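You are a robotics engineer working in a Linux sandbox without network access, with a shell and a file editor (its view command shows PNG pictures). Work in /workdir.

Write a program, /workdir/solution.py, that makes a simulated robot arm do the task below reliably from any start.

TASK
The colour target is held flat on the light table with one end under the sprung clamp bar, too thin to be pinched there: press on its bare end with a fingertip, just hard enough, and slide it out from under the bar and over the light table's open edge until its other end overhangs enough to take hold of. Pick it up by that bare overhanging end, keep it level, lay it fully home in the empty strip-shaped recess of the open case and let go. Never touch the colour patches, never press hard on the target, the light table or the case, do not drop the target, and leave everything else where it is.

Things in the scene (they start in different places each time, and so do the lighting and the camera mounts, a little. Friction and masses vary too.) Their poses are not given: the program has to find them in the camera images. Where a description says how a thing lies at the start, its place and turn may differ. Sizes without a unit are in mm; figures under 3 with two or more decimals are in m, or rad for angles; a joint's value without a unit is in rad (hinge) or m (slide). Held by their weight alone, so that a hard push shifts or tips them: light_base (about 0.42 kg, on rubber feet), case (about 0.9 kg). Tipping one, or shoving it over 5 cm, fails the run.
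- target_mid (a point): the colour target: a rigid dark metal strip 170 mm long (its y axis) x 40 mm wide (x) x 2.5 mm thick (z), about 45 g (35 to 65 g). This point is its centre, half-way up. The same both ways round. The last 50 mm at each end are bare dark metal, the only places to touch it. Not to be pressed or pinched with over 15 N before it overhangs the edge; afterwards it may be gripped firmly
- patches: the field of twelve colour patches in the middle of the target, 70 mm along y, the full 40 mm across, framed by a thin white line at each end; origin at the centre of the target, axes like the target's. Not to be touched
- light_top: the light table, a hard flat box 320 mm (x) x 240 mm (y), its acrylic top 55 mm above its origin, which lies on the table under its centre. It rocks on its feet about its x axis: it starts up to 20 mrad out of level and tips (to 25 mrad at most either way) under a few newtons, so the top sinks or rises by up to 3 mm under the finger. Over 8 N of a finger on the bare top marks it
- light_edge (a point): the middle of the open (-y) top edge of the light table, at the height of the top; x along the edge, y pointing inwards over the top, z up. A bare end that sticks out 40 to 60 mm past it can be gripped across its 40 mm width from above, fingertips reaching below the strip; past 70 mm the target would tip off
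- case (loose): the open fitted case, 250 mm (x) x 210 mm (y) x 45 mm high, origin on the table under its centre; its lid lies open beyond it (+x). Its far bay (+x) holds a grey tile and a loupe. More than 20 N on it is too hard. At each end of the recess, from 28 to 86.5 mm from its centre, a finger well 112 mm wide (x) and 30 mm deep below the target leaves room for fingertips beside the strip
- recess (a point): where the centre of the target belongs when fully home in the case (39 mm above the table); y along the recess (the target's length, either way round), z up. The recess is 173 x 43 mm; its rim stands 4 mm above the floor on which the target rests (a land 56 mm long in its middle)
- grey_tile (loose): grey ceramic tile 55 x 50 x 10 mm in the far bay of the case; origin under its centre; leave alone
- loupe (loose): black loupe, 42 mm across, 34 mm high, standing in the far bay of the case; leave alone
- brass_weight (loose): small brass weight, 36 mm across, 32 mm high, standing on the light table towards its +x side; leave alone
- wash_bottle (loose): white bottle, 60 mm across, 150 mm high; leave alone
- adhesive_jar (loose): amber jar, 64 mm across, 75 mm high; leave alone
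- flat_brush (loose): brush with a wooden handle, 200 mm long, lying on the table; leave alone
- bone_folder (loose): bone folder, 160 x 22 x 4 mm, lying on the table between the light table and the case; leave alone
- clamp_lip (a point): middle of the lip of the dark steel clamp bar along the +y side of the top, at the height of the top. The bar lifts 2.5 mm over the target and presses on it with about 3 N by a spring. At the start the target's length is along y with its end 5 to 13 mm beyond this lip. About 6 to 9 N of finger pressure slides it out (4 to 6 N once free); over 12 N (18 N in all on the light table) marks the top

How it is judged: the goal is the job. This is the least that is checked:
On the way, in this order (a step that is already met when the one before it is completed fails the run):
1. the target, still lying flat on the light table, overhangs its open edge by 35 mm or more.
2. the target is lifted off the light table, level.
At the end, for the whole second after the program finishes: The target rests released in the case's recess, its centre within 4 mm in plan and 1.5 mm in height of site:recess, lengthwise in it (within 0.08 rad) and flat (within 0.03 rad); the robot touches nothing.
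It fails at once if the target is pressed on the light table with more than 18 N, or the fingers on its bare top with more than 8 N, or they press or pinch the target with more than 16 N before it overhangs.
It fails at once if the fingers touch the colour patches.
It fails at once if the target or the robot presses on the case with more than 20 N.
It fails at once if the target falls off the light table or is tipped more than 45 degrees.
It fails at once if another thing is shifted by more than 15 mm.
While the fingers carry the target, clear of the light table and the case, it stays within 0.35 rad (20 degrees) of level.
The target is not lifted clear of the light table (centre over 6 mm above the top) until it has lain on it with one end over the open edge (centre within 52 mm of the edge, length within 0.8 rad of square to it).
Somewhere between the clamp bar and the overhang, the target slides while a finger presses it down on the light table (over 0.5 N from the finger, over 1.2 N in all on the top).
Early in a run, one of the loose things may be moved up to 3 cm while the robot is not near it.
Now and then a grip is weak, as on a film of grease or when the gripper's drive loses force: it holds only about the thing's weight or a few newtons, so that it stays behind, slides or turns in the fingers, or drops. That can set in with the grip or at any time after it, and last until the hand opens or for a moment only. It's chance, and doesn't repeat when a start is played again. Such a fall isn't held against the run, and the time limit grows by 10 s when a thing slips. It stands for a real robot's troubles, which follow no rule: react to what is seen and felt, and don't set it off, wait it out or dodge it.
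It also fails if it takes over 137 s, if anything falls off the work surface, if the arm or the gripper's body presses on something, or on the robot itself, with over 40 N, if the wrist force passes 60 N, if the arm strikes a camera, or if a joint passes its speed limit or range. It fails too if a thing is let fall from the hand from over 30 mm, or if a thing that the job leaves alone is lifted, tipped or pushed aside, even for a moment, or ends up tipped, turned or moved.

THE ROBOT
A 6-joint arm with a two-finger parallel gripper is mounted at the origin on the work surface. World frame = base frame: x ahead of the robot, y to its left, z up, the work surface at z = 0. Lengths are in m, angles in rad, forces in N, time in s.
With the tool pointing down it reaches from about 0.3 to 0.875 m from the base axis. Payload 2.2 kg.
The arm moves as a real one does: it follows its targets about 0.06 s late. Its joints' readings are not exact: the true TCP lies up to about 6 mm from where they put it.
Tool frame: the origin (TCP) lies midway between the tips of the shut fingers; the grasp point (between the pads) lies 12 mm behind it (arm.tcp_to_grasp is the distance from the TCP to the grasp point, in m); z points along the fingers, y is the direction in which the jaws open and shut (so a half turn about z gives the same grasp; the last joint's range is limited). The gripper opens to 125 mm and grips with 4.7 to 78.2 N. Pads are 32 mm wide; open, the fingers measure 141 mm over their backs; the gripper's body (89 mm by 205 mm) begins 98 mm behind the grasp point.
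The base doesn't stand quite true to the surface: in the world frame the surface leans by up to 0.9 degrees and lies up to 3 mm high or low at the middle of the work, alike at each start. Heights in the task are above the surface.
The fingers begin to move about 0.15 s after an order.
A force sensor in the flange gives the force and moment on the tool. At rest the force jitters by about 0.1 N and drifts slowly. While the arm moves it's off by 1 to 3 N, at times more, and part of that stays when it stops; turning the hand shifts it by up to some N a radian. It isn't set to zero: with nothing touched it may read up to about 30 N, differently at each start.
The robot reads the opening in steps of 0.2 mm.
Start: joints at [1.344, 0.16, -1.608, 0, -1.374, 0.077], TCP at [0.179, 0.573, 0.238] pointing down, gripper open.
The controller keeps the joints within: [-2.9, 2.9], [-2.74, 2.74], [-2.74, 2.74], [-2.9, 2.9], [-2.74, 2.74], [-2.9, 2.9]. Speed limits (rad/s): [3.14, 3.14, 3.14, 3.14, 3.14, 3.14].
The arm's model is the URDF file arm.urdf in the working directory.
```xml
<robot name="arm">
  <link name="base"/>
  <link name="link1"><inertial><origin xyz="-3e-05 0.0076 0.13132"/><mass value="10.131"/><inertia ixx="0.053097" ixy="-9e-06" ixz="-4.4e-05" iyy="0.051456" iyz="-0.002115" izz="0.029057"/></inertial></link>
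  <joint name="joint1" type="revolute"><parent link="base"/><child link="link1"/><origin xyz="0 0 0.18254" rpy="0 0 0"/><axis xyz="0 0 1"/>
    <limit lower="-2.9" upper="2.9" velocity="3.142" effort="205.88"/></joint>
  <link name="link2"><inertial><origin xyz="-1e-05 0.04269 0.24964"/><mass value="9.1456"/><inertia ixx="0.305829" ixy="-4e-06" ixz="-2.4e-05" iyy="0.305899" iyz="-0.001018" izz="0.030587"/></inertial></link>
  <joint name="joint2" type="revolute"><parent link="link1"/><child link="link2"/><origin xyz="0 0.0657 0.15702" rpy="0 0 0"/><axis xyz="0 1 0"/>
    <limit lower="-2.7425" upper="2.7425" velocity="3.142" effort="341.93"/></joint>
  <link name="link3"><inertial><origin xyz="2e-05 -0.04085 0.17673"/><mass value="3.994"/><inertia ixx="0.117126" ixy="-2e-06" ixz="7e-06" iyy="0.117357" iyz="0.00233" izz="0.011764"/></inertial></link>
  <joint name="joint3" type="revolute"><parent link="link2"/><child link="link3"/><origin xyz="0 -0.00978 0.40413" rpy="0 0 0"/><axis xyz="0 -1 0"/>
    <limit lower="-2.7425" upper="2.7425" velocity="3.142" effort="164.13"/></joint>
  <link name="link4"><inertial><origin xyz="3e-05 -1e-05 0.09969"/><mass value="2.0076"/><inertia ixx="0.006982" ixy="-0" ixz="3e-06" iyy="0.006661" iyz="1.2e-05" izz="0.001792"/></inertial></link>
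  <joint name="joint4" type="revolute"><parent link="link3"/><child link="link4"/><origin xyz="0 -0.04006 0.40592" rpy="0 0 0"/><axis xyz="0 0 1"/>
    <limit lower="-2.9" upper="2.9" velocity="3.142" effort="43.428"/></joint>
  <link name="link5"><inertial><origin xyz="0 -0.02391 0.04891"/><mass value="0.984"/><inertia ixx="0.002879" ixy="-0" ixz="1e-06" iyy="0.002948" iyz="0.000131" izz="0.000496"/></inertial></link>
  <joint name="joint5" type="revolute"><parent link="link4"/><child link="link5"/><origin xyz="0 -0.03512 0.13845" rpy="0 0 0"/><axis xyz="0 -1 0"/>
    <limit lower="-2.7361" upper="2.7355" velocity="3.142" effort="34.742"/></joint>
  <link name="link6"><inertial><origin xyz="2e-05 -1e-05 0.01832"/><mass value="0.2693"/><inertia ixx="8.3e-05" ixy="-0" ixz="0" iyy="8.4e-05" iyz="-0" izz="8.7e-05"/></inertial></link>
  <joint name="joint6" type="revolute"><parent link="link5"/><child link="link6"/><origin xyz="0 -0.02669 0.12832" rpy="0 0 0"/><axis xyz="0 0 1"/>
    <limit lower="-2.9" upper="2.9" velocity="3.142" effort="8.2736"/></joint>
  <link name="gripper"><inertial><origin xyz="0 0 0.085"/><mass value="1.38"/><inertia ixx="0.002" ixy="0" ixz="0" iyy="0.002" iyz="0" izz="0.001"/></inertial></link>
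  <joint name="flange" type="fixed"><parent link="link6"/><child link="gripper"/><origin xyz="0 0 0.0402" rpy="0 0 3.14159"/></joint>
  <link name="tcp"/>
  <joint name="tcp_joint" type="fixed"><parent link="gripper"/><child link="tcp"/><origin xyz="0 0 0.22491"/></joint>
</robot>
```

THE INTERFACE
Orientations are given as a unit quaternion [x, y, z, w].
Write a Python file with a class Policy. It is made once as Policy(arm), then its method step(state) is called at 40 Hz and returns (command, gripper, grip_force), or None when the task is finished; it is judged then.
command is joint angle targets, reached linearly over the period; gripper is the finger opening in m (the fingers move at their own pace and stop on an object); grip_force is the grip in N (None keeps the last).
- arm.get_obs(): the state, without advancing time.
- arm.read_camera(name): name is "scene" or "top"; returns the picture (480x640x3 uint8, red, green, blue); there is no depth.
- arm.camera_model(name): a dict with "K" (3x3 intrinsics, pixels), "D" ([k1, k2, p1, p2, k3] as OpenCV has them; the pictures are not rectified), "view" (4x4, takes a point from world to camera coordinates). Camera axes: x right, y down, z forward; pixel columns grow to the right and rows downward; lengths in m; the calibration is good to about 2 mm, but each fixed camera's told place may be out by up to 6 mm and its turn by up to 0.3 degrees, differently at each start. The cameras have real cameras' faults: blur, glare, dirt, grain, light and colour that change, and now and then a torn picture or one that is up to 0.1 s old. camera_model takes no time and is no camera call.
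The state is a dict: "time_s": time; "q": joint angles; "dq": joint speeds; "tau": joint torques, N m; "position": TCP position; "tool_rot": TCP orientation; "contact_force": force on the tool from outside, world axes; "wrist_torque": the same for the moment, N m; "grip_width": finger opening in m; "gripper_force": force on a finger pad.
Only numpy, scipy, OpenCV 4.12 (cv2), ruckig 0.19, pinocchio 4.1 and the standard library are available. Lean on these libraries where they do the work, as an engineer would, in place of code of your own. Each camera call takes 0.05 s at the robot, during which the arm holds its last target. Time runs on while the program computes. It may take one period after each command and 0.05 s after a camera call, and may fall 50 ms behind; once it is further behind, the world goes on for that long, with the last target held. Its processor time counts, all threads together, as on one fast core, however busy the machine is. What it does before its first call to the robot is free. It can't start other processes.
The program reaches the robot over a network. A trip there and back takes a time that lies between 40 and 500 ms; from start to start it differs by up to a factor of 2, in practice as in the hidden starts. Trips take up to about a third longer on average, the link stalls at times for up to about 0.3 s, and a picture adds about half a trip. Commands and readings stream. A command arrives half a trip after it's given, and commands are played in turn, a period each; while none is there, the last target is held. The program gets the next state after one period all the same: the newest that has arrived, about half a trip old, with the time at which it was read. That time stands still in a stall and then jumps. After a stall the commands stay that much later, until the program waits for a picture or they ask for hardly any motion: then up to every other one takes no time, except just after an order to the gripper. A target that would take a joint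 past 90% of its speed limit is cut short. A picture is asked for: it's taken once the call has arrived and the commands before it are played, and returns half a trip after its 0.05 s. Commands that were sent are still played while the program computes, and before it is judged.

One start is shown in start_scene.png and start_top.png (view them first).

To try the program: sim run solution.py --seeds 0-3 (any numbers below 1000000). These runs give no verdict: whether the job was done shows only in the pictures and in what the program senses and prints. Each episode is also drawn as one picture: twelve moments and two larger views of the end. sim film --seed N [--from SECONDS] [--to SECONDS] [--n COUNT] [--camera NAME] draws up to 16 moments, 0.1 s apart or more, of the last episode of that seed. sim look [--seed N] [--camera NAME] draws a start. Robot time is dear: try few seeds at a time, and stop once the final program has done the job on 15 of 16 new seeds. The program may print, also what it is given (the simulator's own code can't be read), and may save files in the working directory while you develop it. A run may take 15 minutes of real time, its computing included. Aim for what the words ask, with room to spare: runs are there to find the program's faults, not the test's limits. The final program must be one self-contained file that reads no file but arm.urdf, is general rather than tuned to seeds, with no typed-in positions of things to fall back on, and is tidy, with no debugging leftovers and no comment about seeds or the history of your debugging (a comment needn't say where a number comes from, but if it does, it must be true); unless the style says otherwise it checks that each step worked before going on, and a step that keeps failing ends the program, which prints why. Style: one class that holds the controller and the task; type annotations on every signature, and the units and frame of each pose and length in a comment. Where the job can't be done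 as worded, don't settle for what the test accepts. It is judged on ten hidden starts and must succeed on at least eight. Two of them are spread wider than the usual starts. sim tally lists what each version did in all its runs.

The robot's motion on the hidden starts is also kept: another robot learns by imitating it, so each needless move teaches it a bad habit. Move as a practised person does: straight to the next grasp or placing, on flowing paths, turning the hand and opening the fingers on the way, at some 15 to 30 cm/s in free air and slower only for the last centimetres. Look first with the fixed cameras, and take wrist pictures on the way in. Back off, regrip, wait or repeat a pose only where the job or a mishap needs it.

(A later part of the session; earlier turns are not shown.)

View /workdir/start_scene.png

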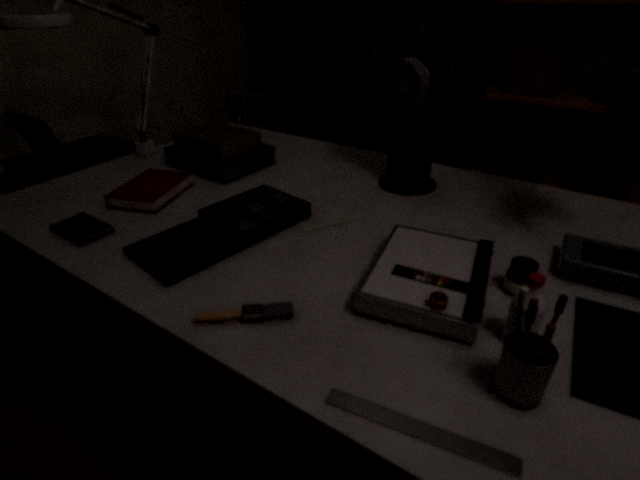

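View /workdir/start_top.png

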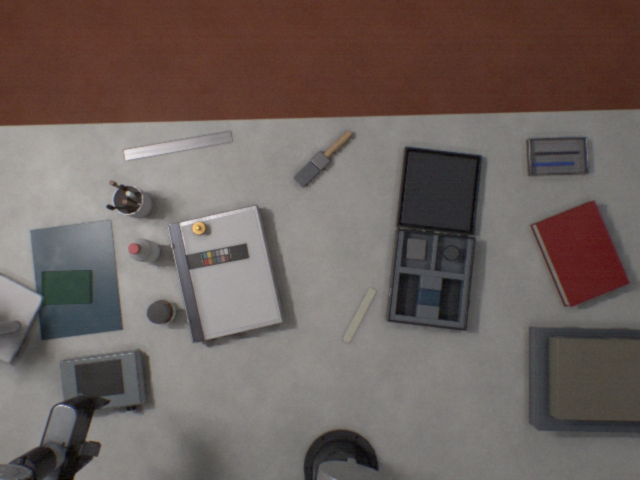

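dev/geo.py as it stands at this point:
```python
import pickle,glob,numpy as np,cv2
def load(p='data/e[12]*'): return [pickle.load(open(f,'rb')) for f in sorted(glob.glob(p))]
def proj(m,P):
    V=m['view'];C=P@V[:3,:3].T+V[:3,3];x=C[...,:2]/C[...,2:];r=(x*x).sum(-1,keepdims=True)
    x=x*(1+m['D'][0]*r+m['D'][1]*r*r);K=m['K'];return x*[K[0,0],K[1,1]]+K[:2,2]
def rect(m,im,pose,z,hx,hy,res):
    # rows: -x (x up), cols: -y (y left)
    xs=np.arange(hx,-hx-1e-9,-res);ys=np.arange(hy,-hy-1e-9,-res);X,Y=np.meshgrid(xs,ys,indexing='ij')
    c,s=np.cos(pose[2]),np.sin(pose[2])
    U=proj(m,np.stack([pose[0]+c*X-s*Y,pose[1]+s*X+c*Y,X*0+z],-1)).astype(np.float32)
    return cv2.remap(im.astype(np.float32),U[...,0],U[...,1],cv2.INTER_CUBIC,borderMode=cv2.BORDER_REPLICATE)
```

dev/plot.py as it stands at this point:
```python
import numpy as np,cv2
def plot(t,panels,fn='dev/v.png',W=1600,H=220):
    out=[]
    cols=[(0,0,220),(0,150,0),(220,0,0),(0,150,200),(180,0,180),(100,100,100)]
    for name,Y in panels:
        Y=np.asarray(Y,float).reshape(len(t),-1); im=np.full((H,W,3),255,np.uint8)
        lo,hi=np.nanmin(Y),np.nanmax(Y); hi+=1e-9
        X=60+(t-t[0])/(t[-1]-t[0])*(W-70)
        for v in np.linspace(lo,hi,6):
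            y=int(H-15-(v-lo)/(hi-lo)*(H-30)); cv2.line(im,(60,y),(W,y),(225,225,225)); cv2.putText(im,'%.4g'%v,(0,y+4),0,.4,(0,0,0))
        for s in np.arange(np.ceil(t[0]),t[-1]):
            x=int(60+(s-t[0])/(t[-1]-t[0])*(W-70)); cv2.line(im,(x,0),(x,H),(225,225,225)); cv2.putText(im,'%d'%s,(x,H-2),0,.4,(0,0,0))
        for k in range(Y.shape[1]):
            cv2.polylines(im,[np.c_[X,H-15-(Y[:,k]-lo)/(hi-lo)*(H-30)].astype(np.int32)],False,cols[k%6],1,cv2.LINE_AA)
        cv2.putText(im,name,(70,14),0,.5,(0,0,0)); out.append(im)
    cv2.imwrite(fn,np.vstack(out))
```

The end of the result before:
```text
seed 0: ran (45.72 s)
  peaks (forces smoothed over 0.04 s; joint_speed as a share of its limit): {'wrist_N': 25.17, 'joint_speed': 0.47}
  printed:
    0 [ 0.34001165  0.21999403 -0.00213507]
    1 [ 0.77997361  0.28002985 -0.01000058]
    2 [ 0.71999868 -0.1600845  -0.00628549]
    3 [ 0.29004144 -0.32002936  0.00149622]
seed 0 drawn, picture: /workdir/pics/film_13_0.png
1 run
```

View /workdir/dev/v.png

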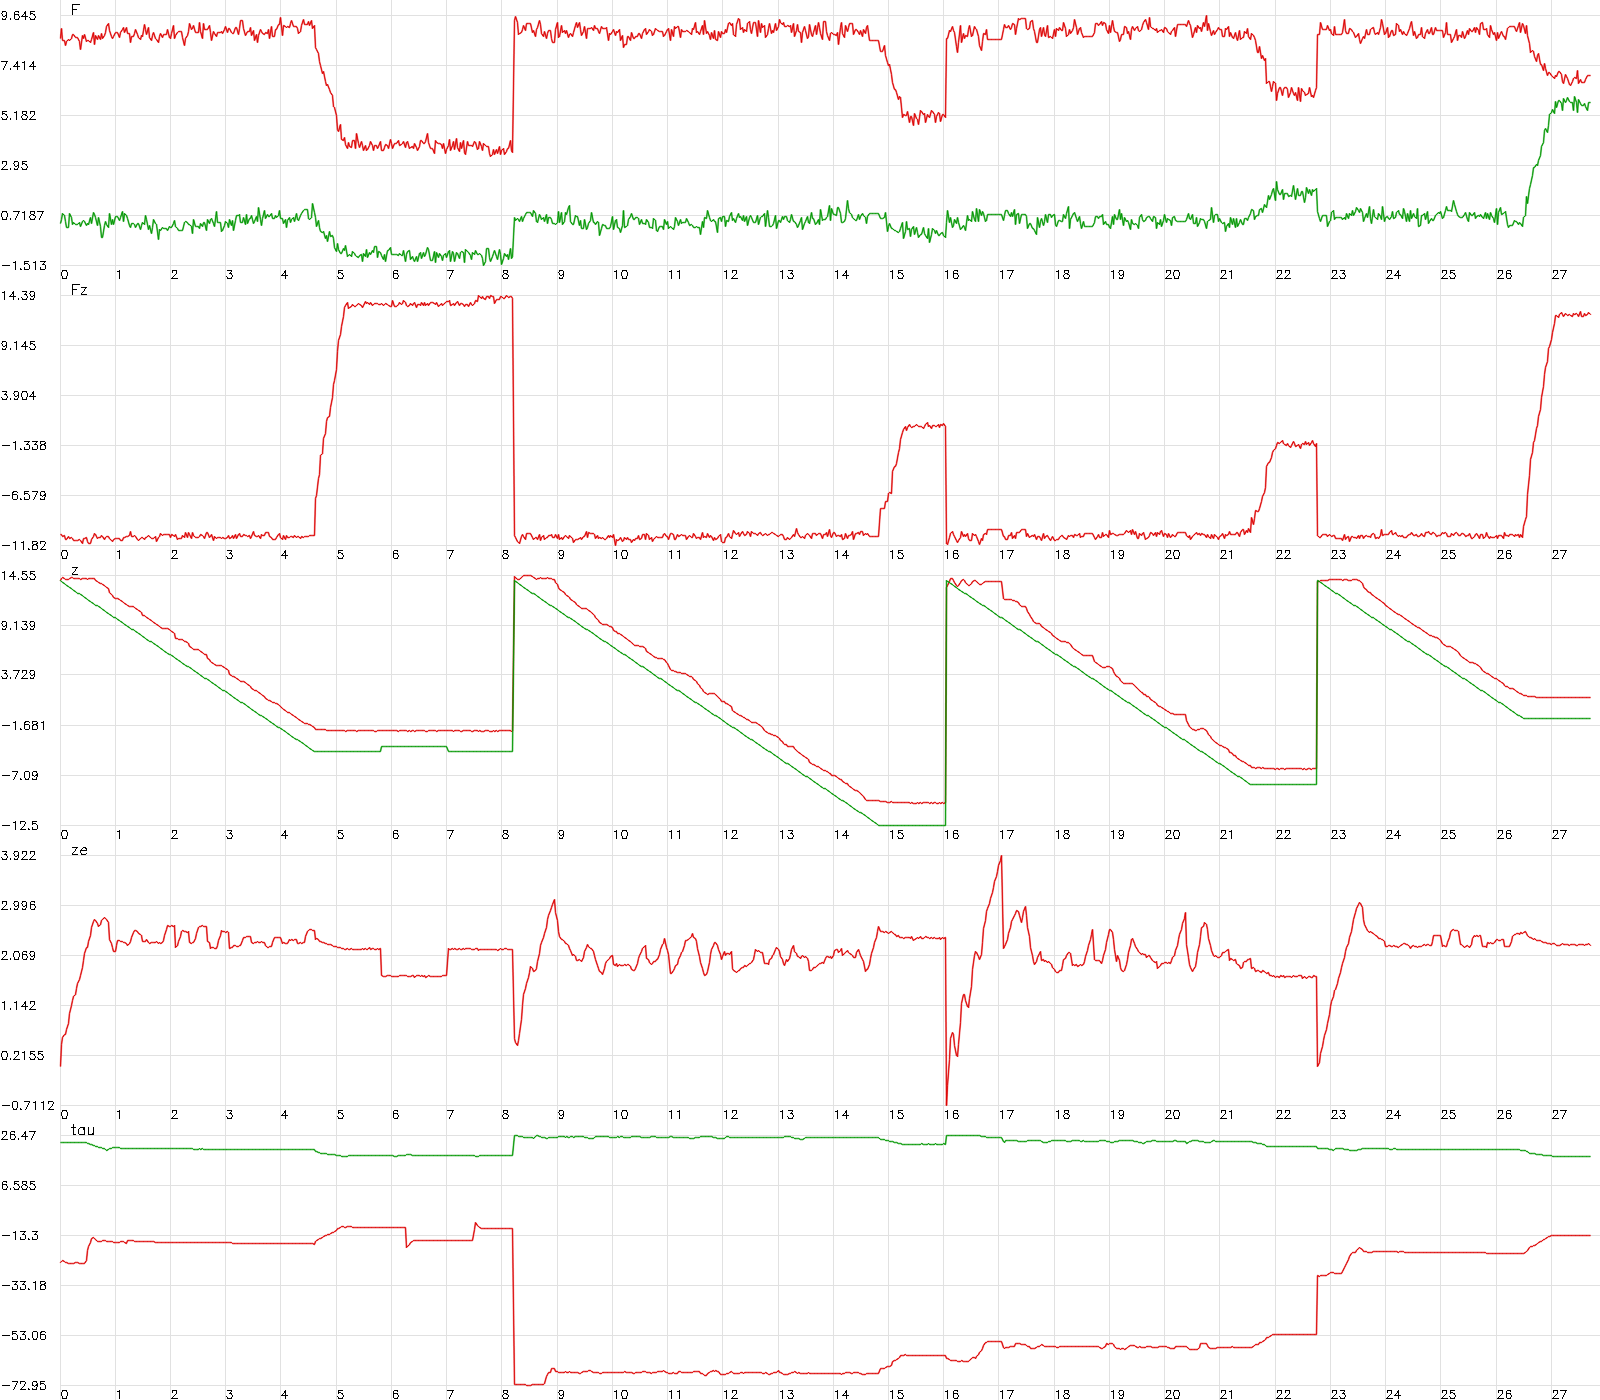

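```bash
cd /workdir; cat > solution.py <<'E'
"""Slide a colour target off a light table, pick it up and lay it in its case.

Units are m, rad, N and s throughout.  Unless a comment says otherwise, positions are in the
*table frame*: the robot's base frame, tilted and shifted so that the work surface is z = 0.
A *pose* is [x, y, z, yaw] in that frame.  The hand always points straight down; its pose is
that of the TCP, with yaw the heading of the tool's x axis (along the pads' width).
The target's frame has its origin on the middle of its upper face and +y towards the end that
starts under the clamp bar.
"""
from __future__ import annotations

from collections import deque
from typing import Any, Generator, Sequence

import cv2
import numpy as np
import pinocchio as pin
from ruckig import InputParameter, Ruckig, Trajectory
from scipy.interpolate import BSpline
from scipy.optimize import least_squares

Array = np.ndarray
Motion = Generator[None, None, Any]  # yields once per control period

DT = 0.025

# The work surface in the base frame, measured by touch: slopes along x and y, height at the base.
SURFACE_SLOPE = (-0.015, -0.0055)
SURFACE_HEIGHT = 0.004

# Target: half sizes, thickness and half length of the patch field.
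HALF_LENGTH, HALF_WIDTH, THICKNESS, HALF_PATCHES = 0.085, 0.020, 0.0025, 0.035
# Light table: height of the top, and distance from the clamp's lip to the open edge.
TOP_HEIGHT, LIP_TO_EDGE = 0.055, 0.208
# Case: heights above the table of the recess's rim and of the upper face of a seated target.
RIM_HEIGHT, SEAT_HEIGHT = 0.04175, 0.04025
# Shut fingertips: half sizes along the tool's x and y.
TIP_HALF_WIDTH, TIP_HALF_DEPTH = 0.0157, 0.0062


class TaskError(Exception):
    """A step that could not be completed; the message says why."""


class Policy:
    """Controller and task.  The task is a generator that sets the hand's target once a period."""

    def __init__(self, arm: Any) -> None:
        cv2.setNumThreads(1)
        self.arm = arm
        self.model = pin.buildModelFromUrdf("arm.urdf")
        self.data = self.model.createData()
        self.tcp = self.model.getFrameId("tcp")
        tilt = pin.exp3(np.array([SURFACE_SLOPE[1], -SURFACE_SLOPE[0], 0.0]))
        self.base_from_table = pin.SE3(tilt, np.array([0.0, 0.0, SURFACE_HEIGHT]))
        self.cameras = {name: dict(arm.camera_model(name)) for name in ("top", "scene")}
        for camera in self.cameras.values():
            camera["view"] = camera["view"] @ self.base_from_table.homogeneous
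            camera["centre"] = np.linalg.inv(camera["view"])[:3, 3]

    # ------------------------------------------------------------------ geometry

    @staticmethod
    def place(pose: Array, points: Any) -> Array:
        """Points (..., 3) given in the frame `pose`, in the table frame."""
        c, s = np.cos(pose[3]), np.sin(pose[3])
        return np.asarray(points) @ np.array([[c, s, 0], [-s, c, 0], [0, 0, 1]]) + pose[:3]

    @staticmethod
    def relative(pose: Array, point: Array) -> Array:
        """A point of the table frame, in the frame `pose`."""
        c, s = np.cos(pose[3]), np.sin(pose[3])
        return np.array([[c, s, 0], [-s, c, 0], [0, 0, 1]]) @ (point[:3] - pose[:3])

    def project(self, name: str, points: Array) -> Array:
        """Pixels (..., 2) at which a camera sees points (..., 3) of the table frame."""
        camera = self.cameras[name]
        local = points @ camera["view"][:3, :3].T + camera["view"][:3, 3]
        ray = local[..., :2] / local[..., 2:]
        r2 = (ray * ray).sum(-1, keepdims=True)
        k1, k2, _, _, k3 = camera["D"]
        ray = ray * (1 + r2 * (k1 + r2 * (k2 + r2 * k3)))
        return ray * np.diag(camera["K"])[:2] + camera["K"][:2, 2]

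    # ------------------------------------------------------------------ outlines
    # An outline is an array (n, 2, 3) of short edge pieces in an object's frame.  Seen from the
    # camera, the brighter side lies to the left of each piece.

    @staticmethod
    def outline(lines: Sequence[Sequence[Sequence[float]]], piece: float = 0.012) -> Array:
        """Cut lines (start, end) into pieces about `piece` long."""
        pieces = []
        for start, end in np.asarray(lines, float):
            count = max(1, round(np.linalg.norm(end - start) / piece))
            knots = np.linspace(start, end, count + 1)
            pieces.append(np.stack([knots[:-1], knots[1:]], 1))
        return np.concatenate(pieces)

    @staticmethod
    def along_x(y: float, x0: float, x1: float, bright: int, z: float = 0.0) -> Array:
        """A line at `y` whose brighter side is towards `bright` * y."""
        return np.array([[x0, y, z], [x1, y, z]])[::bright]

    @staticmethod
    def along_y(x: float, y0: float, y1: float, bright: int, z: float = 0.0) -> Array:
        """A line at `x` whose brighter side is towards `bright` * x."""
        return np.array([[x, y0, z], [x, y1, z]])[::-bright]

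    def target_outline(self, name: str, pose: Array, clamped: bool) -> Array:
        """The dark ends of the target against a bright ground, as a camera sees them at `pose`."""
        eye = self.relative(pose, self.cameras[name]["centre"])
        reach = HALF_LENGTH - (0.018 if clamped else 0.003)
        lines = []
        for side in (-1, 1):
            z = -THICKNESS * (side * eye[0] > HALF_WIDTH)  # a side that faces the camera shows
            for y0, y1 in ((0.003 - HALF_LENGTH, -0.040), (0.040, reach)):
                lines.append(self.along_y(side * HALF_WIDTH, y0, y1, side, z))
            if side < 0 or not clamped:
                z = -THICKNESS * (side * eye[1] > HALF_LENGTH)
                lines.append(self.along_x(side * HALF_LENGTH, -0.017, 0.017, side, z))
        return self.outline(lines, 0.009)

    def bar_outline(self) -> Array:
        """The clamp bar, about the middle of its lip."""
        return self.outline([self.along_x(0.0, -0.15, 0.15, -1), self.along_x(0.029, -0.15, 0.15, 1),
                             self.along_y(0.158, 0.004, 0.025, 1),
                             self.along_y(-0.158, 0.004, 0.025, -1)])

    def case_outline(self) -> Array:
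        """The case's finger wells, land and far bay, about the middle of the recess at rim height."""
        lines = [self.along_x(0.0865, 0.076, 0.160, 1), self.along_x(-0.0865, 0.076, 0.160, -1)]
        for side in (-1, 1):
            y0, y1 = sorted((side * 0.033, side * 0.081))
            lines += [self.along_x(side * 0.0865, -0.052, 0.052, side),
                      self.along_x(side * 0.028, -0.052, -0.025, -side),
                      self.along_x(side * 0.028, 0.025, 0.052, -side),
                      self.along_y(0.056, y0, y1, 1), self.along_y(-0.056, y0, y1, -1),
                      self.along_y(side * 0.0215, -0.023, 0.023, side)]
        return self.outline(lines)

    def finger_outline(self, pose: Array) -> Array:
        """The silhouette of the shut fingers in the scene camera, about the TCP at `pose`."""
        sx, sy = np.sign(self.relative(pose, self.cameras["scene"]["centre"])[:2])
        near = np.array([sx * TIP_HALF_WIDTH, sy * TIP_HALF_DEPTH, 0.0])
        left, right = (near * [1, -1, 1], near * [-1, 1, 1])[::int(sx * sy)]
        rise = [np.array([0.0, np.sign(corner[1]) * 0.0025, 0.06]) for corner in (left, right)]
        lines = [(left + 0.06 * rise[0], left + rise[0]), (right + rise[1], right + 0.06 * rise[1])]
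        lines += [(0.85 * a + 0.15 * b, 0.15 * a + 0.85 * b) for a, b in ((right, near), (near, left))]
        return self.outline(lines, 0.007)

    # ------------------------------------------------------------------ vision

    @staticmethod
    def sample(image: Array, pixels: Array) -> Array:
        """The image's values at pixels (..., 2)."""
        grid = pixels.reshape(-1, pixels.shape[-2], 2).astype(np.float32)
        values = cv2.remap(image, grid, None, cv2.INTER_CUBIC, borderMode=cv2.BORDER_REPLICATE)
        return values.reshape(pixels.shape[:-1] + image.shape[2:])

    @staticmethod
    def to_grey(picture: Array) -> Array:
        """Lightly smoothed brightness."""
        grey = picture.astype(np.float32) @ np.array([0.27, 0.5, 0.23], np.float32)
        return cv2.GaussianBlur(grey, (0, 0), 0.6)

    def plan_view(self, name: str, image: Array, pose: Array, half: Sequence[float],
                  cell: float) -> tuple[Array, Array]:
        """The image rectified on the x-y plane of `pose`, and each cell's point in the table frame."""
        xs, ys = (np.arange(-round(h / cell), round(h / cell) + 1) * cell for h in half)
        local = np.stack([*np.meshgrid(xs, ys, indexing="ij"), np.zeros((len(xs), len(ys)))], -1)
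        points = self.place(pose, local)
        return self.sample(image, self.project(name, points)), points

    def search(self, name: str, grey: Array, outline: Array, around: Array, half: Sequence[float],
               turn: float, cell: float) -> Array:
        """The pose within +-`half` and +-`turn` of `around` at which an outline matches best."""
        radius = np.linalg.norm(outline[..., :2], axis=-1).max()
        margin = int(radius / cell) + 2
        view, points = self.plan_view(name, grey, around, np.add(half, margin * cell), cell)
        view = cv2.GaussianBlur(np.log(np.maximum(view, 0) + 0.1 * grey.mean()), (0, 0), 0.8)
        gx, gy = np.gradient(view)
        scale = 1 / (np.hypot(gx, gy) + 0.05)
        gx, gy = gx * scale, gy * scale
        rows, cols = view.shape[0] - 2 * margin, view.shape[1] - 2 * margin
        best, found = -np.inf, around
        for yaw in np.linspace(-turn, turn, 2 * int(turn * radius / cell / 1.5) + 3):
            ends = self.place(np.array([0, 0, 0, yaw]), outline)[..., :2]
            tangents = ends[:, 1] - ends[:, 0]
            tangents /= np.linalg.norm(tangents, axis=1, keepdims=True)
            cells = np.rint(ends.mean(1) / cell).astype(int) + margin
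            score = np.zeros((rows, cols), np.float32)
            for (i, j), (tx, ty) in zip(cells, tangents.tolist()):
                score += tx * gy[i:i + rows, j:j + cols] - ty * gx[i:i + rows, j:j + cols]
            i, j = np.unravel_index(score.argmax(), score.shape)
            if score[i, j] > best:
                best, found = score[i, j], np.r_[points[i + margin, j + margin], around[3] + yaw]
        return found

    def edge_profiles(self, name: str, grey: Array, outline: Array, pose: Array,
                      reach: float) -> tuple[Array, Array, Array]:
        """Per piece: the pixel of the strongest edge within `reach` px, its normal and its contrast."""
        ends = self.project(name, self.place(pose, outline))
        middle, span = ends.mean(1), ends[:, 1] - ends[:, 0]
        normal = span[:, ::-1] * [1, -1] / np.linalg.norm(span, axis=1, keepdims=True)
        offsets = np.arange(-reach - 0.75, reach + 0.76, 0.25)
        along = np.linspace(-0.375, 0.375, 4)
        pixels = (middle[:, None, None] + along[:, None, None] * span[:, None, None]
                  + offsets[:, None] * normal[:, None, None])
        profile = self.sample(grey, pixels).mean(1)
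        slope = profile[:, 4:] - profile[:, :-4]
        peak = slope[:, 1:-1].argmax(1) + 1
        before, top, after = (slope[np.arange(len(slope)), peak + k] for k in (-1, 0, 1))
        shift = 0.5 * (after - before) / np.maximum(2 * top - before - after, 1e-6)
        contrast = np.where((top >= before) & (top >= after), top, 0) / (profile.mean(1) + 5)
        offset = offsets[peak + 2] + 0.25 * np.clip(shift, -1, 1)
        return middle + offset[:, None] * normal, normal, contrast

    def fit(self, name: str, grey: Array, outline: Array, pose: Array,
            turns: bool = True) -> tuple[Array, float]:
        """Refine x, y and yaw of `pose` on the image's edges; also the share of pieces that agree."""
        middles = outline.mean(1)
        units = np.array([0.002, 0.002, 0.0, 0.02 * turns])
        guess = np.zeros(4)  # x, y, the swelling of dark areas by blur (px), yaw

        def misfit(x: Array) -> Array:
            pixels = self.project(name, self.place(pose + x * units, middles))
            return ((pixels - edges) * normal).sum(1) + x[2]

        def cost(x: Array) -> Array:
            return np.r_[weight * misfit(x), 0.02 * x, 0.5 * x[2]]

        for reach, tolerance in ((2.5, 0.8), (1.5, 0.3), (1.0, 0.25)):
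            edges, normal, contrast = self.edge_profiles(name, grey, outline, pose + guess * units, reach)
            weight = np.clip(contrast / 0.1, 0, 1)
            guess = least_squares(cost, guess, loss="cauchy", f_scale=tolerance, max_nfev=10).x
        agree = (np.abs(misfit(guess)) < 0.6) & (contrast > 0.03)
        return pose + guess * units, float(agree.mean())

    def find_target(self, grey: Array) -> tuple[Array, Array, float]:
        """Poses of the clamped target and of the clamp's lip in a top picture, and the fit's quality."""
        middle = np.array([0.55, 0.0, TOP_HEIGHT + THICKNESS, 0.0])  # of the arm's reach ahead
        tee = np.concatenate([self.target_outline("top", middle, True), self.outline(
            [self.along_x(0.076, -0.10, -0.03, -1), self.along_x(0.076, 0.03, 0.10, -1),
             self.along_x(0.105, -0.10, 0.10, 1)], 0.02)])
        target = self.search("top", grey, tee, middle, (0.33, 0.6), 1.0, 0.005)
        edges = self.target_outline("top", target, True)
        target = self.search("top", grey, edges, target, (0.012, 0.012), 0.15, 0.002)
        target, target_quality = self.fit("top", grey, edges, target)
        lip = np.r_[self.place(target, [0, 0.076, 0.002]), target[3]]
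        lip = self.search("top", grey, self.bar_outline(), lip, (0.1, 0.015), 0.2, 0.003)
        lip, lip_quality = self.fit("top", grey, self.bar_outline(), lip)
        return target, lip, min(target_quality, lip_quality)

    def find_case(self, grey: Array) -> tuple[Array, float]:
        """Pose of the recess (at rim height) in a top picture, and the fit's quality."""
        middle = np.array([0.55, 0.0, RIM_HEIGHT, 0.0])
        edges = self.case_outline()
        shell = self.outline([self.along_y(-0.078, -0.1, 0.1, -1), self.along_x(0.107, -0.07, 0.16, 1),
                              self.along_x(-0.107, -0.07, 0.16, -1)], 0.03)
        recess = self.search("top", grey, np.concatenate([edges[::2], shell]), middle, (0.33, 0.6),
                             1.0, 0.005)
        recess = self.search("top", grey, edges, recess, (0.012, 0.012), 0.08, 0.002)
        return self.fit("top", grey, edges, recess)

    def find_fingers(self, grey: Array, hand: Array) -> tuple[Array, float]:
        """Where the scene camera sees the shut fingertips, taking their height from `hand`."""
        edges = self.finger_outline(hand)
        ends = self.project("scene", self.place(hand, edges))
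        span = ends[:, 1] - ends[:, 0]
        normal = span[:, ::-1] * [1, -1] / np.linalg.norm(span, axis=1, keepdims=True)
        steps = np.arange(-0.035, 0.0351, 0.002)
        shifts = np.stack([*np.meshgrid(steps, steps), np.zeros((len(steps),) * 2)], -1).reshape(-1, 3)
        pixels = self.project("scene", self.place(hand, edges.mean(1)) + shifts[:, None])
        outside, inside = (self.sample(grey, pixels + side * 1.5 * normal) for side in (1, -1))
        score = np.minimum((outside - inside) / (outside + inside + 5), 0.4).sum(1)
        return self.fit("scene", grey, edges, hand + np.r_[shifts[score.argmax()], 0], turns=False)
E
cat > dev/t1.py <<'E'
import sys,time;sys.path[:0]=['dev','.']
from geo import *
import solution as S
from scipy.spatial.transform import Rotation as Rot
np.set_printoptions(precision=4,suppress=True,linewidth=200)
class A:
    def __init__(s,D):s.D=D
    def camera_model(s,c):return s.D['cam'][c]
    def get_obs(s): return s.D['pics'][0][2]
def draw(P,name,im,items,c,w=60,k=4):
    u=P.project(name,c[:3]).round().astype(int)
    a=cv2.getRectSubPix(im,(2*w+1,2*w+1),tuple(map(float,u)))[...,::-1].astype(np.float32)
    a=cv2.resize((a/a.max())**.7*255,None,fx=k,fy=k,interpolation=cv2.INTER_CUBIC).clip(0,255).astype(np.uint8)
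    for o,p in items:
        for e in (P.project(name,P.place(p,o))-u+w+.5)*k-.5: cv2.circle(a,tuple((e.mean(0)*16).astype(int).tolist()),20,(0,0,255),-1,cv2.LINE_AA,4)
    return a
if __name__=='__main__':
  T=[]
  for D in load():
    P=S.Policy(A(D))
    for c,im,o,q in D['pics'][:3][::-1]:
      if c=='top':
        g=P.to_grey(im);t0=time.process_time();t,l,q1=P.find_target(g);t1=time.process_time();r,q2=P.find_case(g);t2=time.process_time()
        print(t,l,round(q1,2),P.relative(l,P.place(t,[0,.085,0]))[:2],r,round(q2,2),round(t1-t0,2),round(t2-t1,2))
    im2=D['pics'][1][1];g=P.to_grey(im2);e=P.target_outline('scene',t,True)
    s=P.search('scene',g,e,t,(.04,.04),.06,.002);s,q=P.fit('scene',g,e,s);print('   scene',s-t,q)
    T.append(np.hstack([draw(P,'top',im,[(P.target_outline('top',t,True),t),(P.bar_outline(),l)],t,65,3),draw(P,'top',im,[(P.case_outline(),r)],r,65,3),draw(P,'scene',im2,[(e,s)],s,65,3)]))
    if len(D['pics'])>5:
      for i in(10,12):
        c,imf,o,q=D['pics'][i];h=np.r_[P.base_from_table.actInv(o['position']),0 if i==10 else 1.57];f,q=P.find_fingers(P.to_grey(imf),h);print('finger',f-h,q)
  cv2.imwrite('dev/v.png',np.hstack([np.vstack(T[:4]),np.vstack(T[4:])]))
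E
python3 dev/t1.py
```

View /workdir/dev/v.png

```text
[ 0.6165  0.1231  0.0575 -0.1442] [ 0.6201  0.1952  0.0595 -0.1982] 0.94 [0.0061 0.0136] [ 0.433  -0.3625  0.0418  0.0208] 0.98 0.08 0.1
   scene [-0.0187 -0.0085  0.      0.0196] 1.0
finger [-0.0174 -0.0054  0.      0.    ] 0.95
finger [-0.0161 -0.0048  0.      0.    ] 1.0
[0.5293 0.1103 0.0575 0.0715] [0.502  0.1796 0.0595 0.1118] 0.93 [0.0228 0.013 ] [ 0.4962 -0.3938  0.0418  0.2247] 1.0 0.06 0.08
[0.5293 0.1103 0.0575 0.0716] [0.5021 0.1796 0.0595 0.1112] 0.94 [0.0227 0.0131] [ 0.4962 -0.3939  0.0418  0.2243] 1.0 0.07 0.08
   scene [ 0.002  -0.0009  0.     -0.0346] 1.0
[ 0.4565  0.1306  0.0575 -0.1443] [ 0.4997  0.2008  0.0595 -0.1627] 0.98 [-0.0329  0.0087] [ 0.4527 -0.3667  0.0418  0.1105] 1.0 0.07 0.08
[ 0.4565  0.1306  0.0575 -0.1448] [ 0.4997  0.2008  0.0595 -0.1628] 0.96 [-0.0327  0.0088] [ 0.4526 -0.3666  0.0418  0.1099] 0.98 0.06 0.08
   scene [-0.0045  0.0058  0.      0.0145] 1.0
[ 0.5215  0.3539  0.0575 -0.1096] [ 0.5786  0.4205  0.0595 -0.1029] 0.83 [-0.0493  0.0128] [ 0.4827 -0.3852  0.0418  0.1777] 0.95 0.07 0.1
[ 0.5215  0.3539  0.0575 -0.1094] [ 0.5785  0.4205  0.0595 -0.103 ] 0.87 [-0.0493  0.0129] [ 0.4826 -0.3852  0.0418  0.1778] 0.95 0.07 0.1
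   scene [-0.0084  0.0021  0.     -0.0114] 1.0
[ 0.4376  0.2967  0.0575 -0.0125] [0.4373 0.373  0.0595 0.0386] 0.98 [0.0017 0.0086] [ 0.5326 -0.3493  0.0418  0.0899] 1.0 0.07 0.1
[ 0.4376  0.2967  0.0575 -0.0125] [0.4373 0.373  0.0595 0.0387] 0.96 [0.0017 0.0086] [ 0.5326 -0.3493  0.0418  0.0896] 1.0 0.07 0.08
   scene [-0.0004  0.0032  0.     -0.0261] 1.0
[ 0.6006  0.2768  0.0575 -0.1675] [ 0.5837  0.3557  0.0595 -0.1688] 0.91 [0.0298 0.0101] [ 0.5458 -0.3184  0.0418  0.2532] 1.0 0.07 0.09
[ 0.6007  0.2767  0.0575 -0.1678] [ 0.5837  0.3557  0.0595 -0.1686] 0.91 [0.0299 0.0099] [ 0.5458 -0.3184  0.0418  0.2532] 1.0 0.07 0.09
   scene [-0.0067 -0.003   0.      0.0132] 0.95
[0.6139 0.2058 0.0575 0.1563] [0.632  0.2812 0.0595 0.1662] 0.96 [-0.0295  0.0136] [ 0.5014 -0.2732  0.0418  0.0273] 0.97 0.07 0.09
[0.6139 0.2057 0.0575 0.1564] [0.632  0.2811 0.0595 0.1654] 0.96 [-0.0295  0.0136] [ 0.5014 -0.2732  0.0418  0.0274] 0.98 0.07 0.1
   scene [-0.0032 -0.0077  0.     -0.029 ] 1.0
[0.6465 0.1944 0.0575 0.1242] [0.6004 0.2615 0.0595 0.1787] 0.8 [0.0381 0.0107] [ 0.4986 -0.3384  0.0418 -0.0561] 1.0 0.07 0.09
[0.6465 0.1944 0.0575 0.1241] [0.6003 0.2615 0.0595 0.1793] 0.85 [0.0382 0.0106] [ 0.4986 -0.3384  0.0418 -0.0561] 1.0 0.07 0.09
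   scene [ 0.0089 -0.0098  0.     -0.0074] 1.0
```

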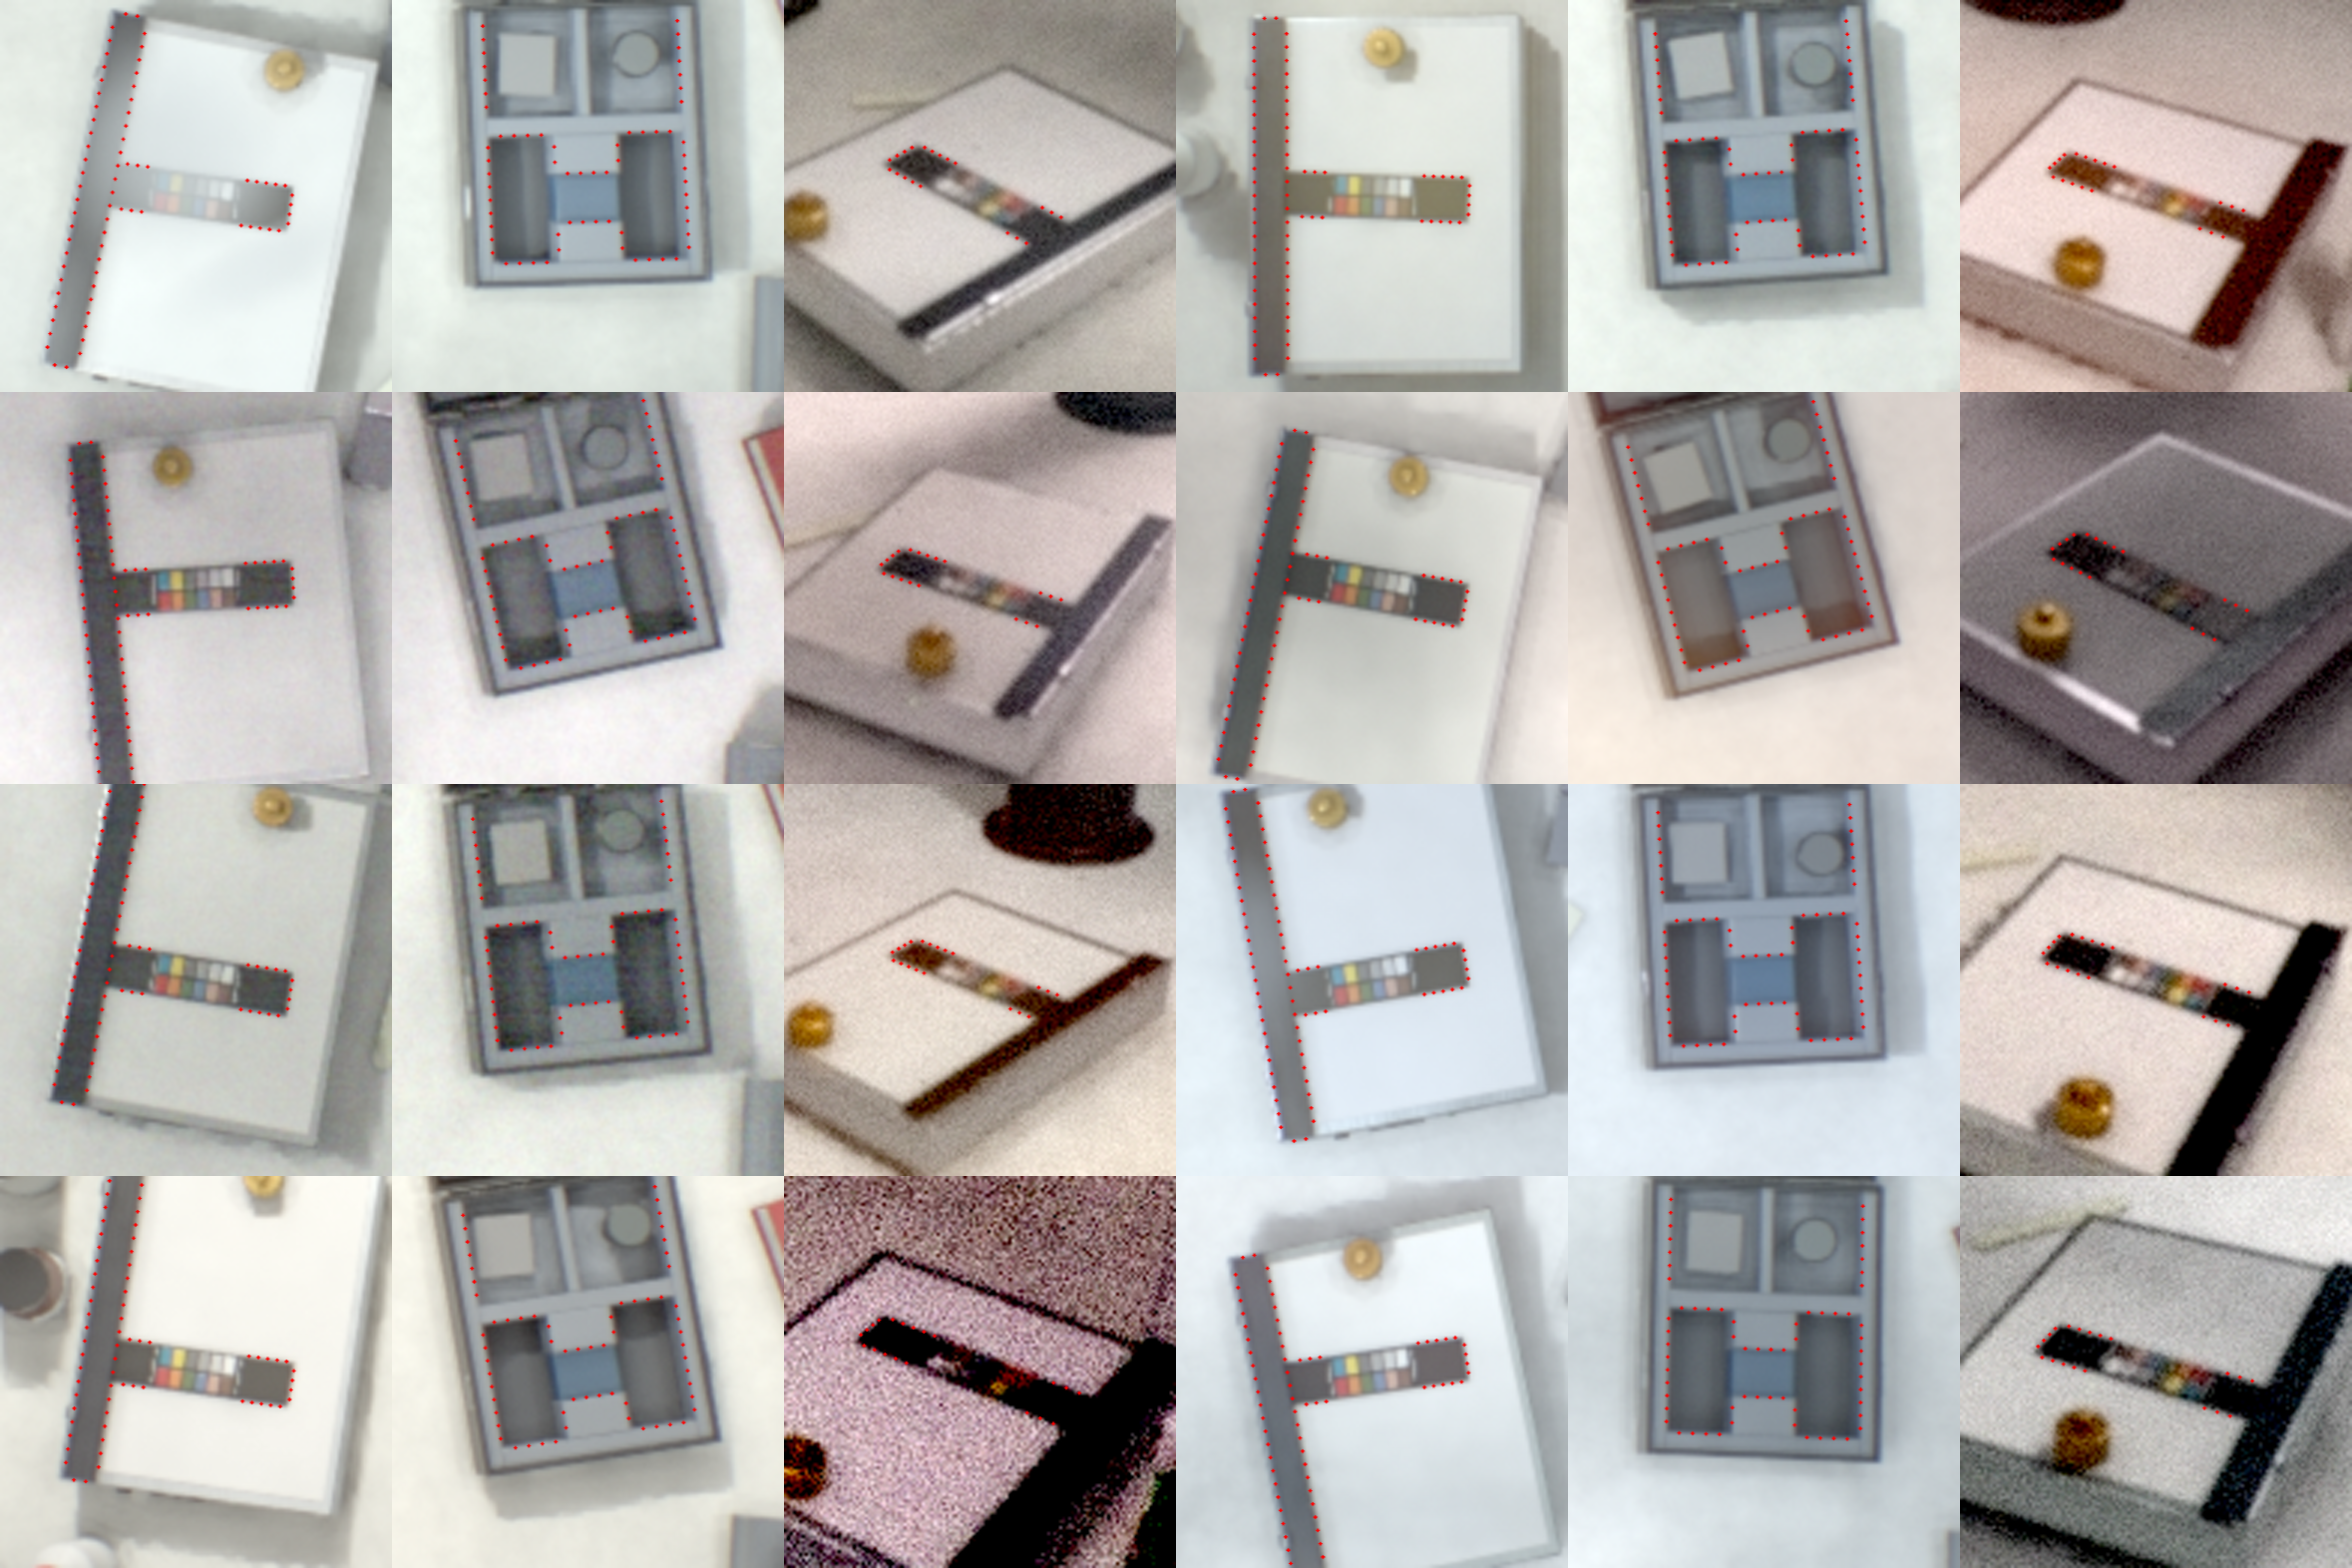

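```bash
cd /workdir; python3 - <<'E'
s=open('solution.py').read()
s=s.replace('''            camera["centre"] = np.linalg.inv(camera["view"])[:3, 3]
''','''            camera["centre"] = np.linalg.inv(camera["view"])[:3, 3]
        self.state = arm.get_obs()
        self.joints = np.array(self.state["q"], float)  # commanded
        self.goal = self.hand()  # commanded pose of the hand
        self.opening = float(self.state["grip_width"])  # commanded
        self.grip_force = 20.0
        self.forces: deque[Array] = deque(maxlen=60)  # latest readings, base axes
        self.task = self.run()

    def step(self, state: dict[str, Any]) -> tuple[Array, float, float] | None:
        """Advance the task by one period."""
        if state["time_s"] > self.state["time_s"] or not self.forces:
            self.forces.append(np.array(state["contact_force"]))
        self.state = state
        try:
            next(self.task)
        except StopIteration:
            return None
        except TaskError as error:
            print(f"Stopped: {error}")
            return None
        self.joints = self.solve(self.goal, self.joints)
        return self.joints, self.opening, self.grip_force
''')
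s+='''
    # ------------------------------------------------------------------ arm

    def hand(self) -> Array:
        """The hand's pose by the latest joint readings."""
        pin.framesForwardKinematics(self.model, self.data, np.asarray(self.state["q"], float))
        tool = self.base_from_table.actInv(self.data.oMf[self.tcp])
        return np.r_[tool.translation, np.arctan2(tool.rotation[1, 0], tool.rotation[0, 0])]

    def solve(self, pose: Array, joints: Array) -> Array:
        """Joint angles near `joints` that put the hand at `pose`."""
        c, s = np.cos(pose[3]), np.sin(pose[3])
        goal = self.base_from_table * pin.SE3(np.array([[c, s, 0], [s, -c, 0], [0, 0, -1.0]]), pose[:3])
        for _ in range(30):
            pin.framesForwardKinematics(self.model, self.data, joints)
            error = pin.log6(self.data.oMf[self.tcp].actInv(goal)).vector
            if np.abs(error).max() < 1e-7:
                break
            jacobian = pin.computeFrameJacobian(self.model, self.data, joints, self.tcp)
            change = np.linalg.solve(jacobian.T @ jacobian + 1e-6 * np.eye(6), jacobian.T @ error)
            joints = joints + change / max(1.0, 3 * np.abs(change).max())
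        return joints

    def move(self, *corners: Array, speed: float = 0.28, end_speed: float = 0.0) -> Motion:
        """Move smoothly to the last of the poses `corners`, cutting round the ones before it."""
        points = np.array([self.goal, *corners])
        degree = min(2, len(points) - 1)
        knots = np.r_[np.zeros(degree), np.linspace(0, 1, len(points) - degree + 1), np.ones(degree)]
        path = BSpline(knots, points, degree)
        grid = np.linspace(0, 1, 400)
        steps = np.diff(path(grid), axis=0) * [1, 1, 1, TURN_RADIUS]
        lengths = np.r_[0, np.cumsum(np.linalg.norm(steps, axis=1))]
        limits, timing = InputParameter(1), Trajectory(1)
        limits.target_position, limits.target_velocity = [lengths[-1]], [end_speed]
        limits.max_velocity, limits.max_acceleration, limits.max_jerk = [speed], [0.6], [3.0]
        Ruckig(1).calculate(limits, timing)
        for time in np.linspace(0, timing.duration, int(timing.duration / DT) + 2)[1:]:
            self.goal = path(np.interp(timing.at_time(time)[0][0], lengths, grid))
            yield

    @staticmethod
    def hold(seconds: float) -> Motion:
        """Keep the present targets."""
        for _ in range(round(seconds / DT)):
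            yield

    def picture(self, name: str) -> Array:
        """A picture, with the state brought up to date."""
        picture = self.arm.read_camera(name)
        self.state = self.arm.get_obs()
        return picture

    def force(self, count: int = 3) -> Array:
        """The mean of the latest `count` force readings."""
        return np.mean(list(self.forces)[-count:], axis=0)

    def stiffness(self) -> float:
        """How fast the force grows (N/m) when the hand is commanded down into something hard."""
        return 4400 / np.hypot(*self.goal[:2])

    # ------------------------------------------------------------------ task

    def run(self) -> Motion:
        picture = self.picture("top")
        grey = self.to_grey(picture)
        target, lip, quality = self.find_target(grey)
        recess, quality = self.find_case(grey)
        lip_y = self.relative(lip, self.place(target, [0, HALF_LENGTH, 0]))[1]
        spot = np.array([0, HALF_LENGTH - lip_y - 0.008 - TIP_HALF_DEPTH, 0])
        hover = np.r_[self.place(target, spot + [0, 0, 0.018]), target[3]]
        self.opening = 0.0
        above = np.r_[hover[:2], 0.25, hover[3]]
        yield from self.move(0.35 * self.goal + 0.65 * above, above, hover)
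        yield from self.hold(0.25)
        grey = self.to_grey(self.picture("scene"))
        hand = self.hand()
        edges = self.target_outline("scene", target, True)
        seen, q1 = self.fit("scene", grey, edges, self.search("scene", grey, edges, target, (.04, .04), .06, .002))
        tips, q2 = self.find_fingers(grey, hand + np.r_[seen[:3] - target[:3], 0])
        shift = self.place(seen, spot) - self.place(target, spot) - (tips - hand)[:3]
        print("shift", shift, q1, q2, "tuck", lip_y, target, lip)
        target[:3] += shift
        lip[:3] += shift
        yield from self.move(np.r_[self.place(target, spot + [0, 0, 0.006]), target[3]], speed=0.05, end_speed=0.003)
        zero = self.force(12)
        k = self.stiffness()
        self.tag = "press"
        want = 7.5
        while (self.force() - zero)[2] < 1.5:
            self.goal[2] = max(self.goal[2] - 0.003 * DT, min(self.goal[2], self.hand()[2] - want / k))
            yield
        print("touch", self.hand()[2] - target[2], self.state["time_s"])
        total = lip_y - 2 * HALF_LENGTH + LIP_TO_EDGE + 0.052
        start = self.goal.copy()
        done, speed, trim = 0.0, 0.0, 0.0
        self.tag = "slide"
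        for stop, vmax, want in ((lip_y + 0.002, 0.012, 7.5), (total, 0.025, 5.5)):
            while done < stop:
                f = (self.force() - zero)[2]
                trim += np.clip(want - f, -3, 3) * 0.5 * DT
                self.goal[2] += 0.3 * (self.hand()[2] - (want + trim) / k - self.goal[2])
                aim = min(vmax, np.sqrt(2 * 0.04 * (stop - done)) + 0.001) if f > want - 2 else 0.0
                speed += np.clip(aim - speed, -0.1 * DT, 0.04 * DT)
                done += speed * DT
                self.goal[:2] = start[:2] + done * np.array([np.sin(lip[3]), -np.cos(lip[3])])
                if f > 13 or self.state["time_s"] > 30:
                    yield from self.move(self.goal + [0, 0, 0.02, 0])
                    raise TaskError("force")
                yield
            speed = 0.0
            yield from self.hold(0.2)
            grey = self.to_grey(self.picture("scene"))
            guess = seen + (self.goal - start) * [1, 1, 0, 0]
            now, q1 = self.fit("scene", grey, edges, self.search("scene", grey, edges, guess, (.03, .03), .3, .002))
            print("slip", self.relative(guess, now), now[3] - guess[3], q1)
        self.tag = "up"
        yield from self.move(self.goal + [0, 0, 0.02, 0])
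        yield from self.hold(0.3)
        grey = self.to_grey(self.picture("scene"))
        now, q1 = self.fit("scene", grey, edges, now)
        print("slip", self.relative(guess, now), now[3] - guess[3], q1)
'''
s=s.replace("DT = 0.025\n","DT = 0.025\nTURN_RADIUS = 0.16  # a turn of the hand counts as an arc of this radius when a move is timed\n")
open('solution.py','w').write(s)
E
cat > dev/wrap.py <<'E'

import pickle as _pk
np.set_printoptions(precision=4,suppress=True,linewidth=200)
_P=Policy
class Policy(_P):
    tag=''
    def __init__(s,arm):
        s._log=[];s._pics=[];s._cam={c:arm.camera_model(c) for c in('top','scene')}
        s._id=int(abs(s._cam['top']['view'][0,3])*1e6)%100000
        print('id',s._id)
        super().__init__(arm)
    def picture(s,name):
        im=super().picture(name); s._pics.append((name,im,s.state,s.goal.copy())); return im
    def step(s,st):
        try: r=super().step(st)
        except Exception:
            import traceback; print(traceback.format_exc()); r=None
        g=s.task;names=[]
        while g is not None and hasattr(g,'gi_code'): names.append(g.gi_code.co_name); g=g.gi_yieldfrom
        s._log.append((st,s.goal.copy(),s.tag+'/'.join(names),s.hand(),s.opening))
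        if r is None: _pk.dump(dict(cam=s._cam,log=s._log,pics=s._pics),open('/workdir/data/r_%05d.pkl'%s._id,'wb'))
        return r
E
cat > dev/go.sh <<'E'
cd /workdir; cat solution.py dev/wrap.py > dev/run.py; sim run dev/run.py --seeds $1 | grep -v -e 'printed:'
E
cat > dev/pl.py <<'E'
import pickle,sys,numpy as np
sys.path.insert(0,'dev');from plot import plot
import cv2
out=[]
for id in sys.argv[2:]:
    D=pickle.load(open('data/r_%05d.pkl'%int(id),'rb'))
    L=[l for l in D['log'] if any(k in l[2] for k in sys.argv[1].split(','))];g=lambda k:np.array([l[0][k] for l in L]);t=g('time_s')
    G=np.array([l[1] for l in L]);H=np.array([l[3] for l in L]);F=g('contact_force');F=F-F[:10].mean(0)
    zc=np.percentile(H[:,2],5)+.006
    plot(t,[('F '+id,F),('z',np.minimum(np.c_[H[:,2],G[:,2]],zc)*1e3),('xy',(H[:,:2]-H[0,:2])*1e3)],H=200)
    out.append(cv2.imread('dev/v.png'))
cv2.imwrite('dev/v.png',np.vstack(out))
E
bash dev/go.sh 2-3
```

```text
seed 2: ran (19.12 s, 0.16 s of it while the program computed)
  peaks (forces smoothed over 0.04 s; joint_speed as a share of its limit): {'wrist_N': 12.24, 'joint_speed': 0.17}
    id 33116
    shift [-0.0046 -0.0006  0.    ] 0.9 0.85 tuck 0.008754308906316448 [ 0.4565  0.1306  0.0575 -0.1448] [ 0.4997  0.2008  0.0595 -0.1628]
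    touch -0.00042884079677461134 8.675
    slip [ 0.001  -0.0007  0.    ] -0.04189998950039195 0.85
    slip [0.0024 0.0037 0.    ] 0.021734451717347975 0.9
    slip [0.0018 0.0022 0.    ] 0.009286490971570083 1.0
seed 3: ran (20.94 s, 0.16 s of it while the program computed)
  peaks (forces smoothed over 0.04 s; joint_speed as a share of its limit): {'wrist_N': 10.65, 'joint_speed': 0.16}
    id 52006
    shift [0.0398 0.0086 0.    ] 1.0 0.2 tuck 0.008581336128971901 [ 0.4376  0.2967  0.0575 -0.0125] [0.4373 0.373  0.0595 0.0387]
    touch -0.004816349139262023 11.0083
    slip [-0.0001  0.0116  0.    ] -0.02168658561795407 0.9
    slip [-0.0019 -0.0279  0.    ] 0.09101125410149163 0.5
    slip [-0.0076 -0.032   0.    ] 0.01886789679658059 0.45
seed 2 drawn, picture: /workdir/pics/film_15_2.png
seed 3 drawn, picture: /workdir/pics/film_15_3.png
2 run
```

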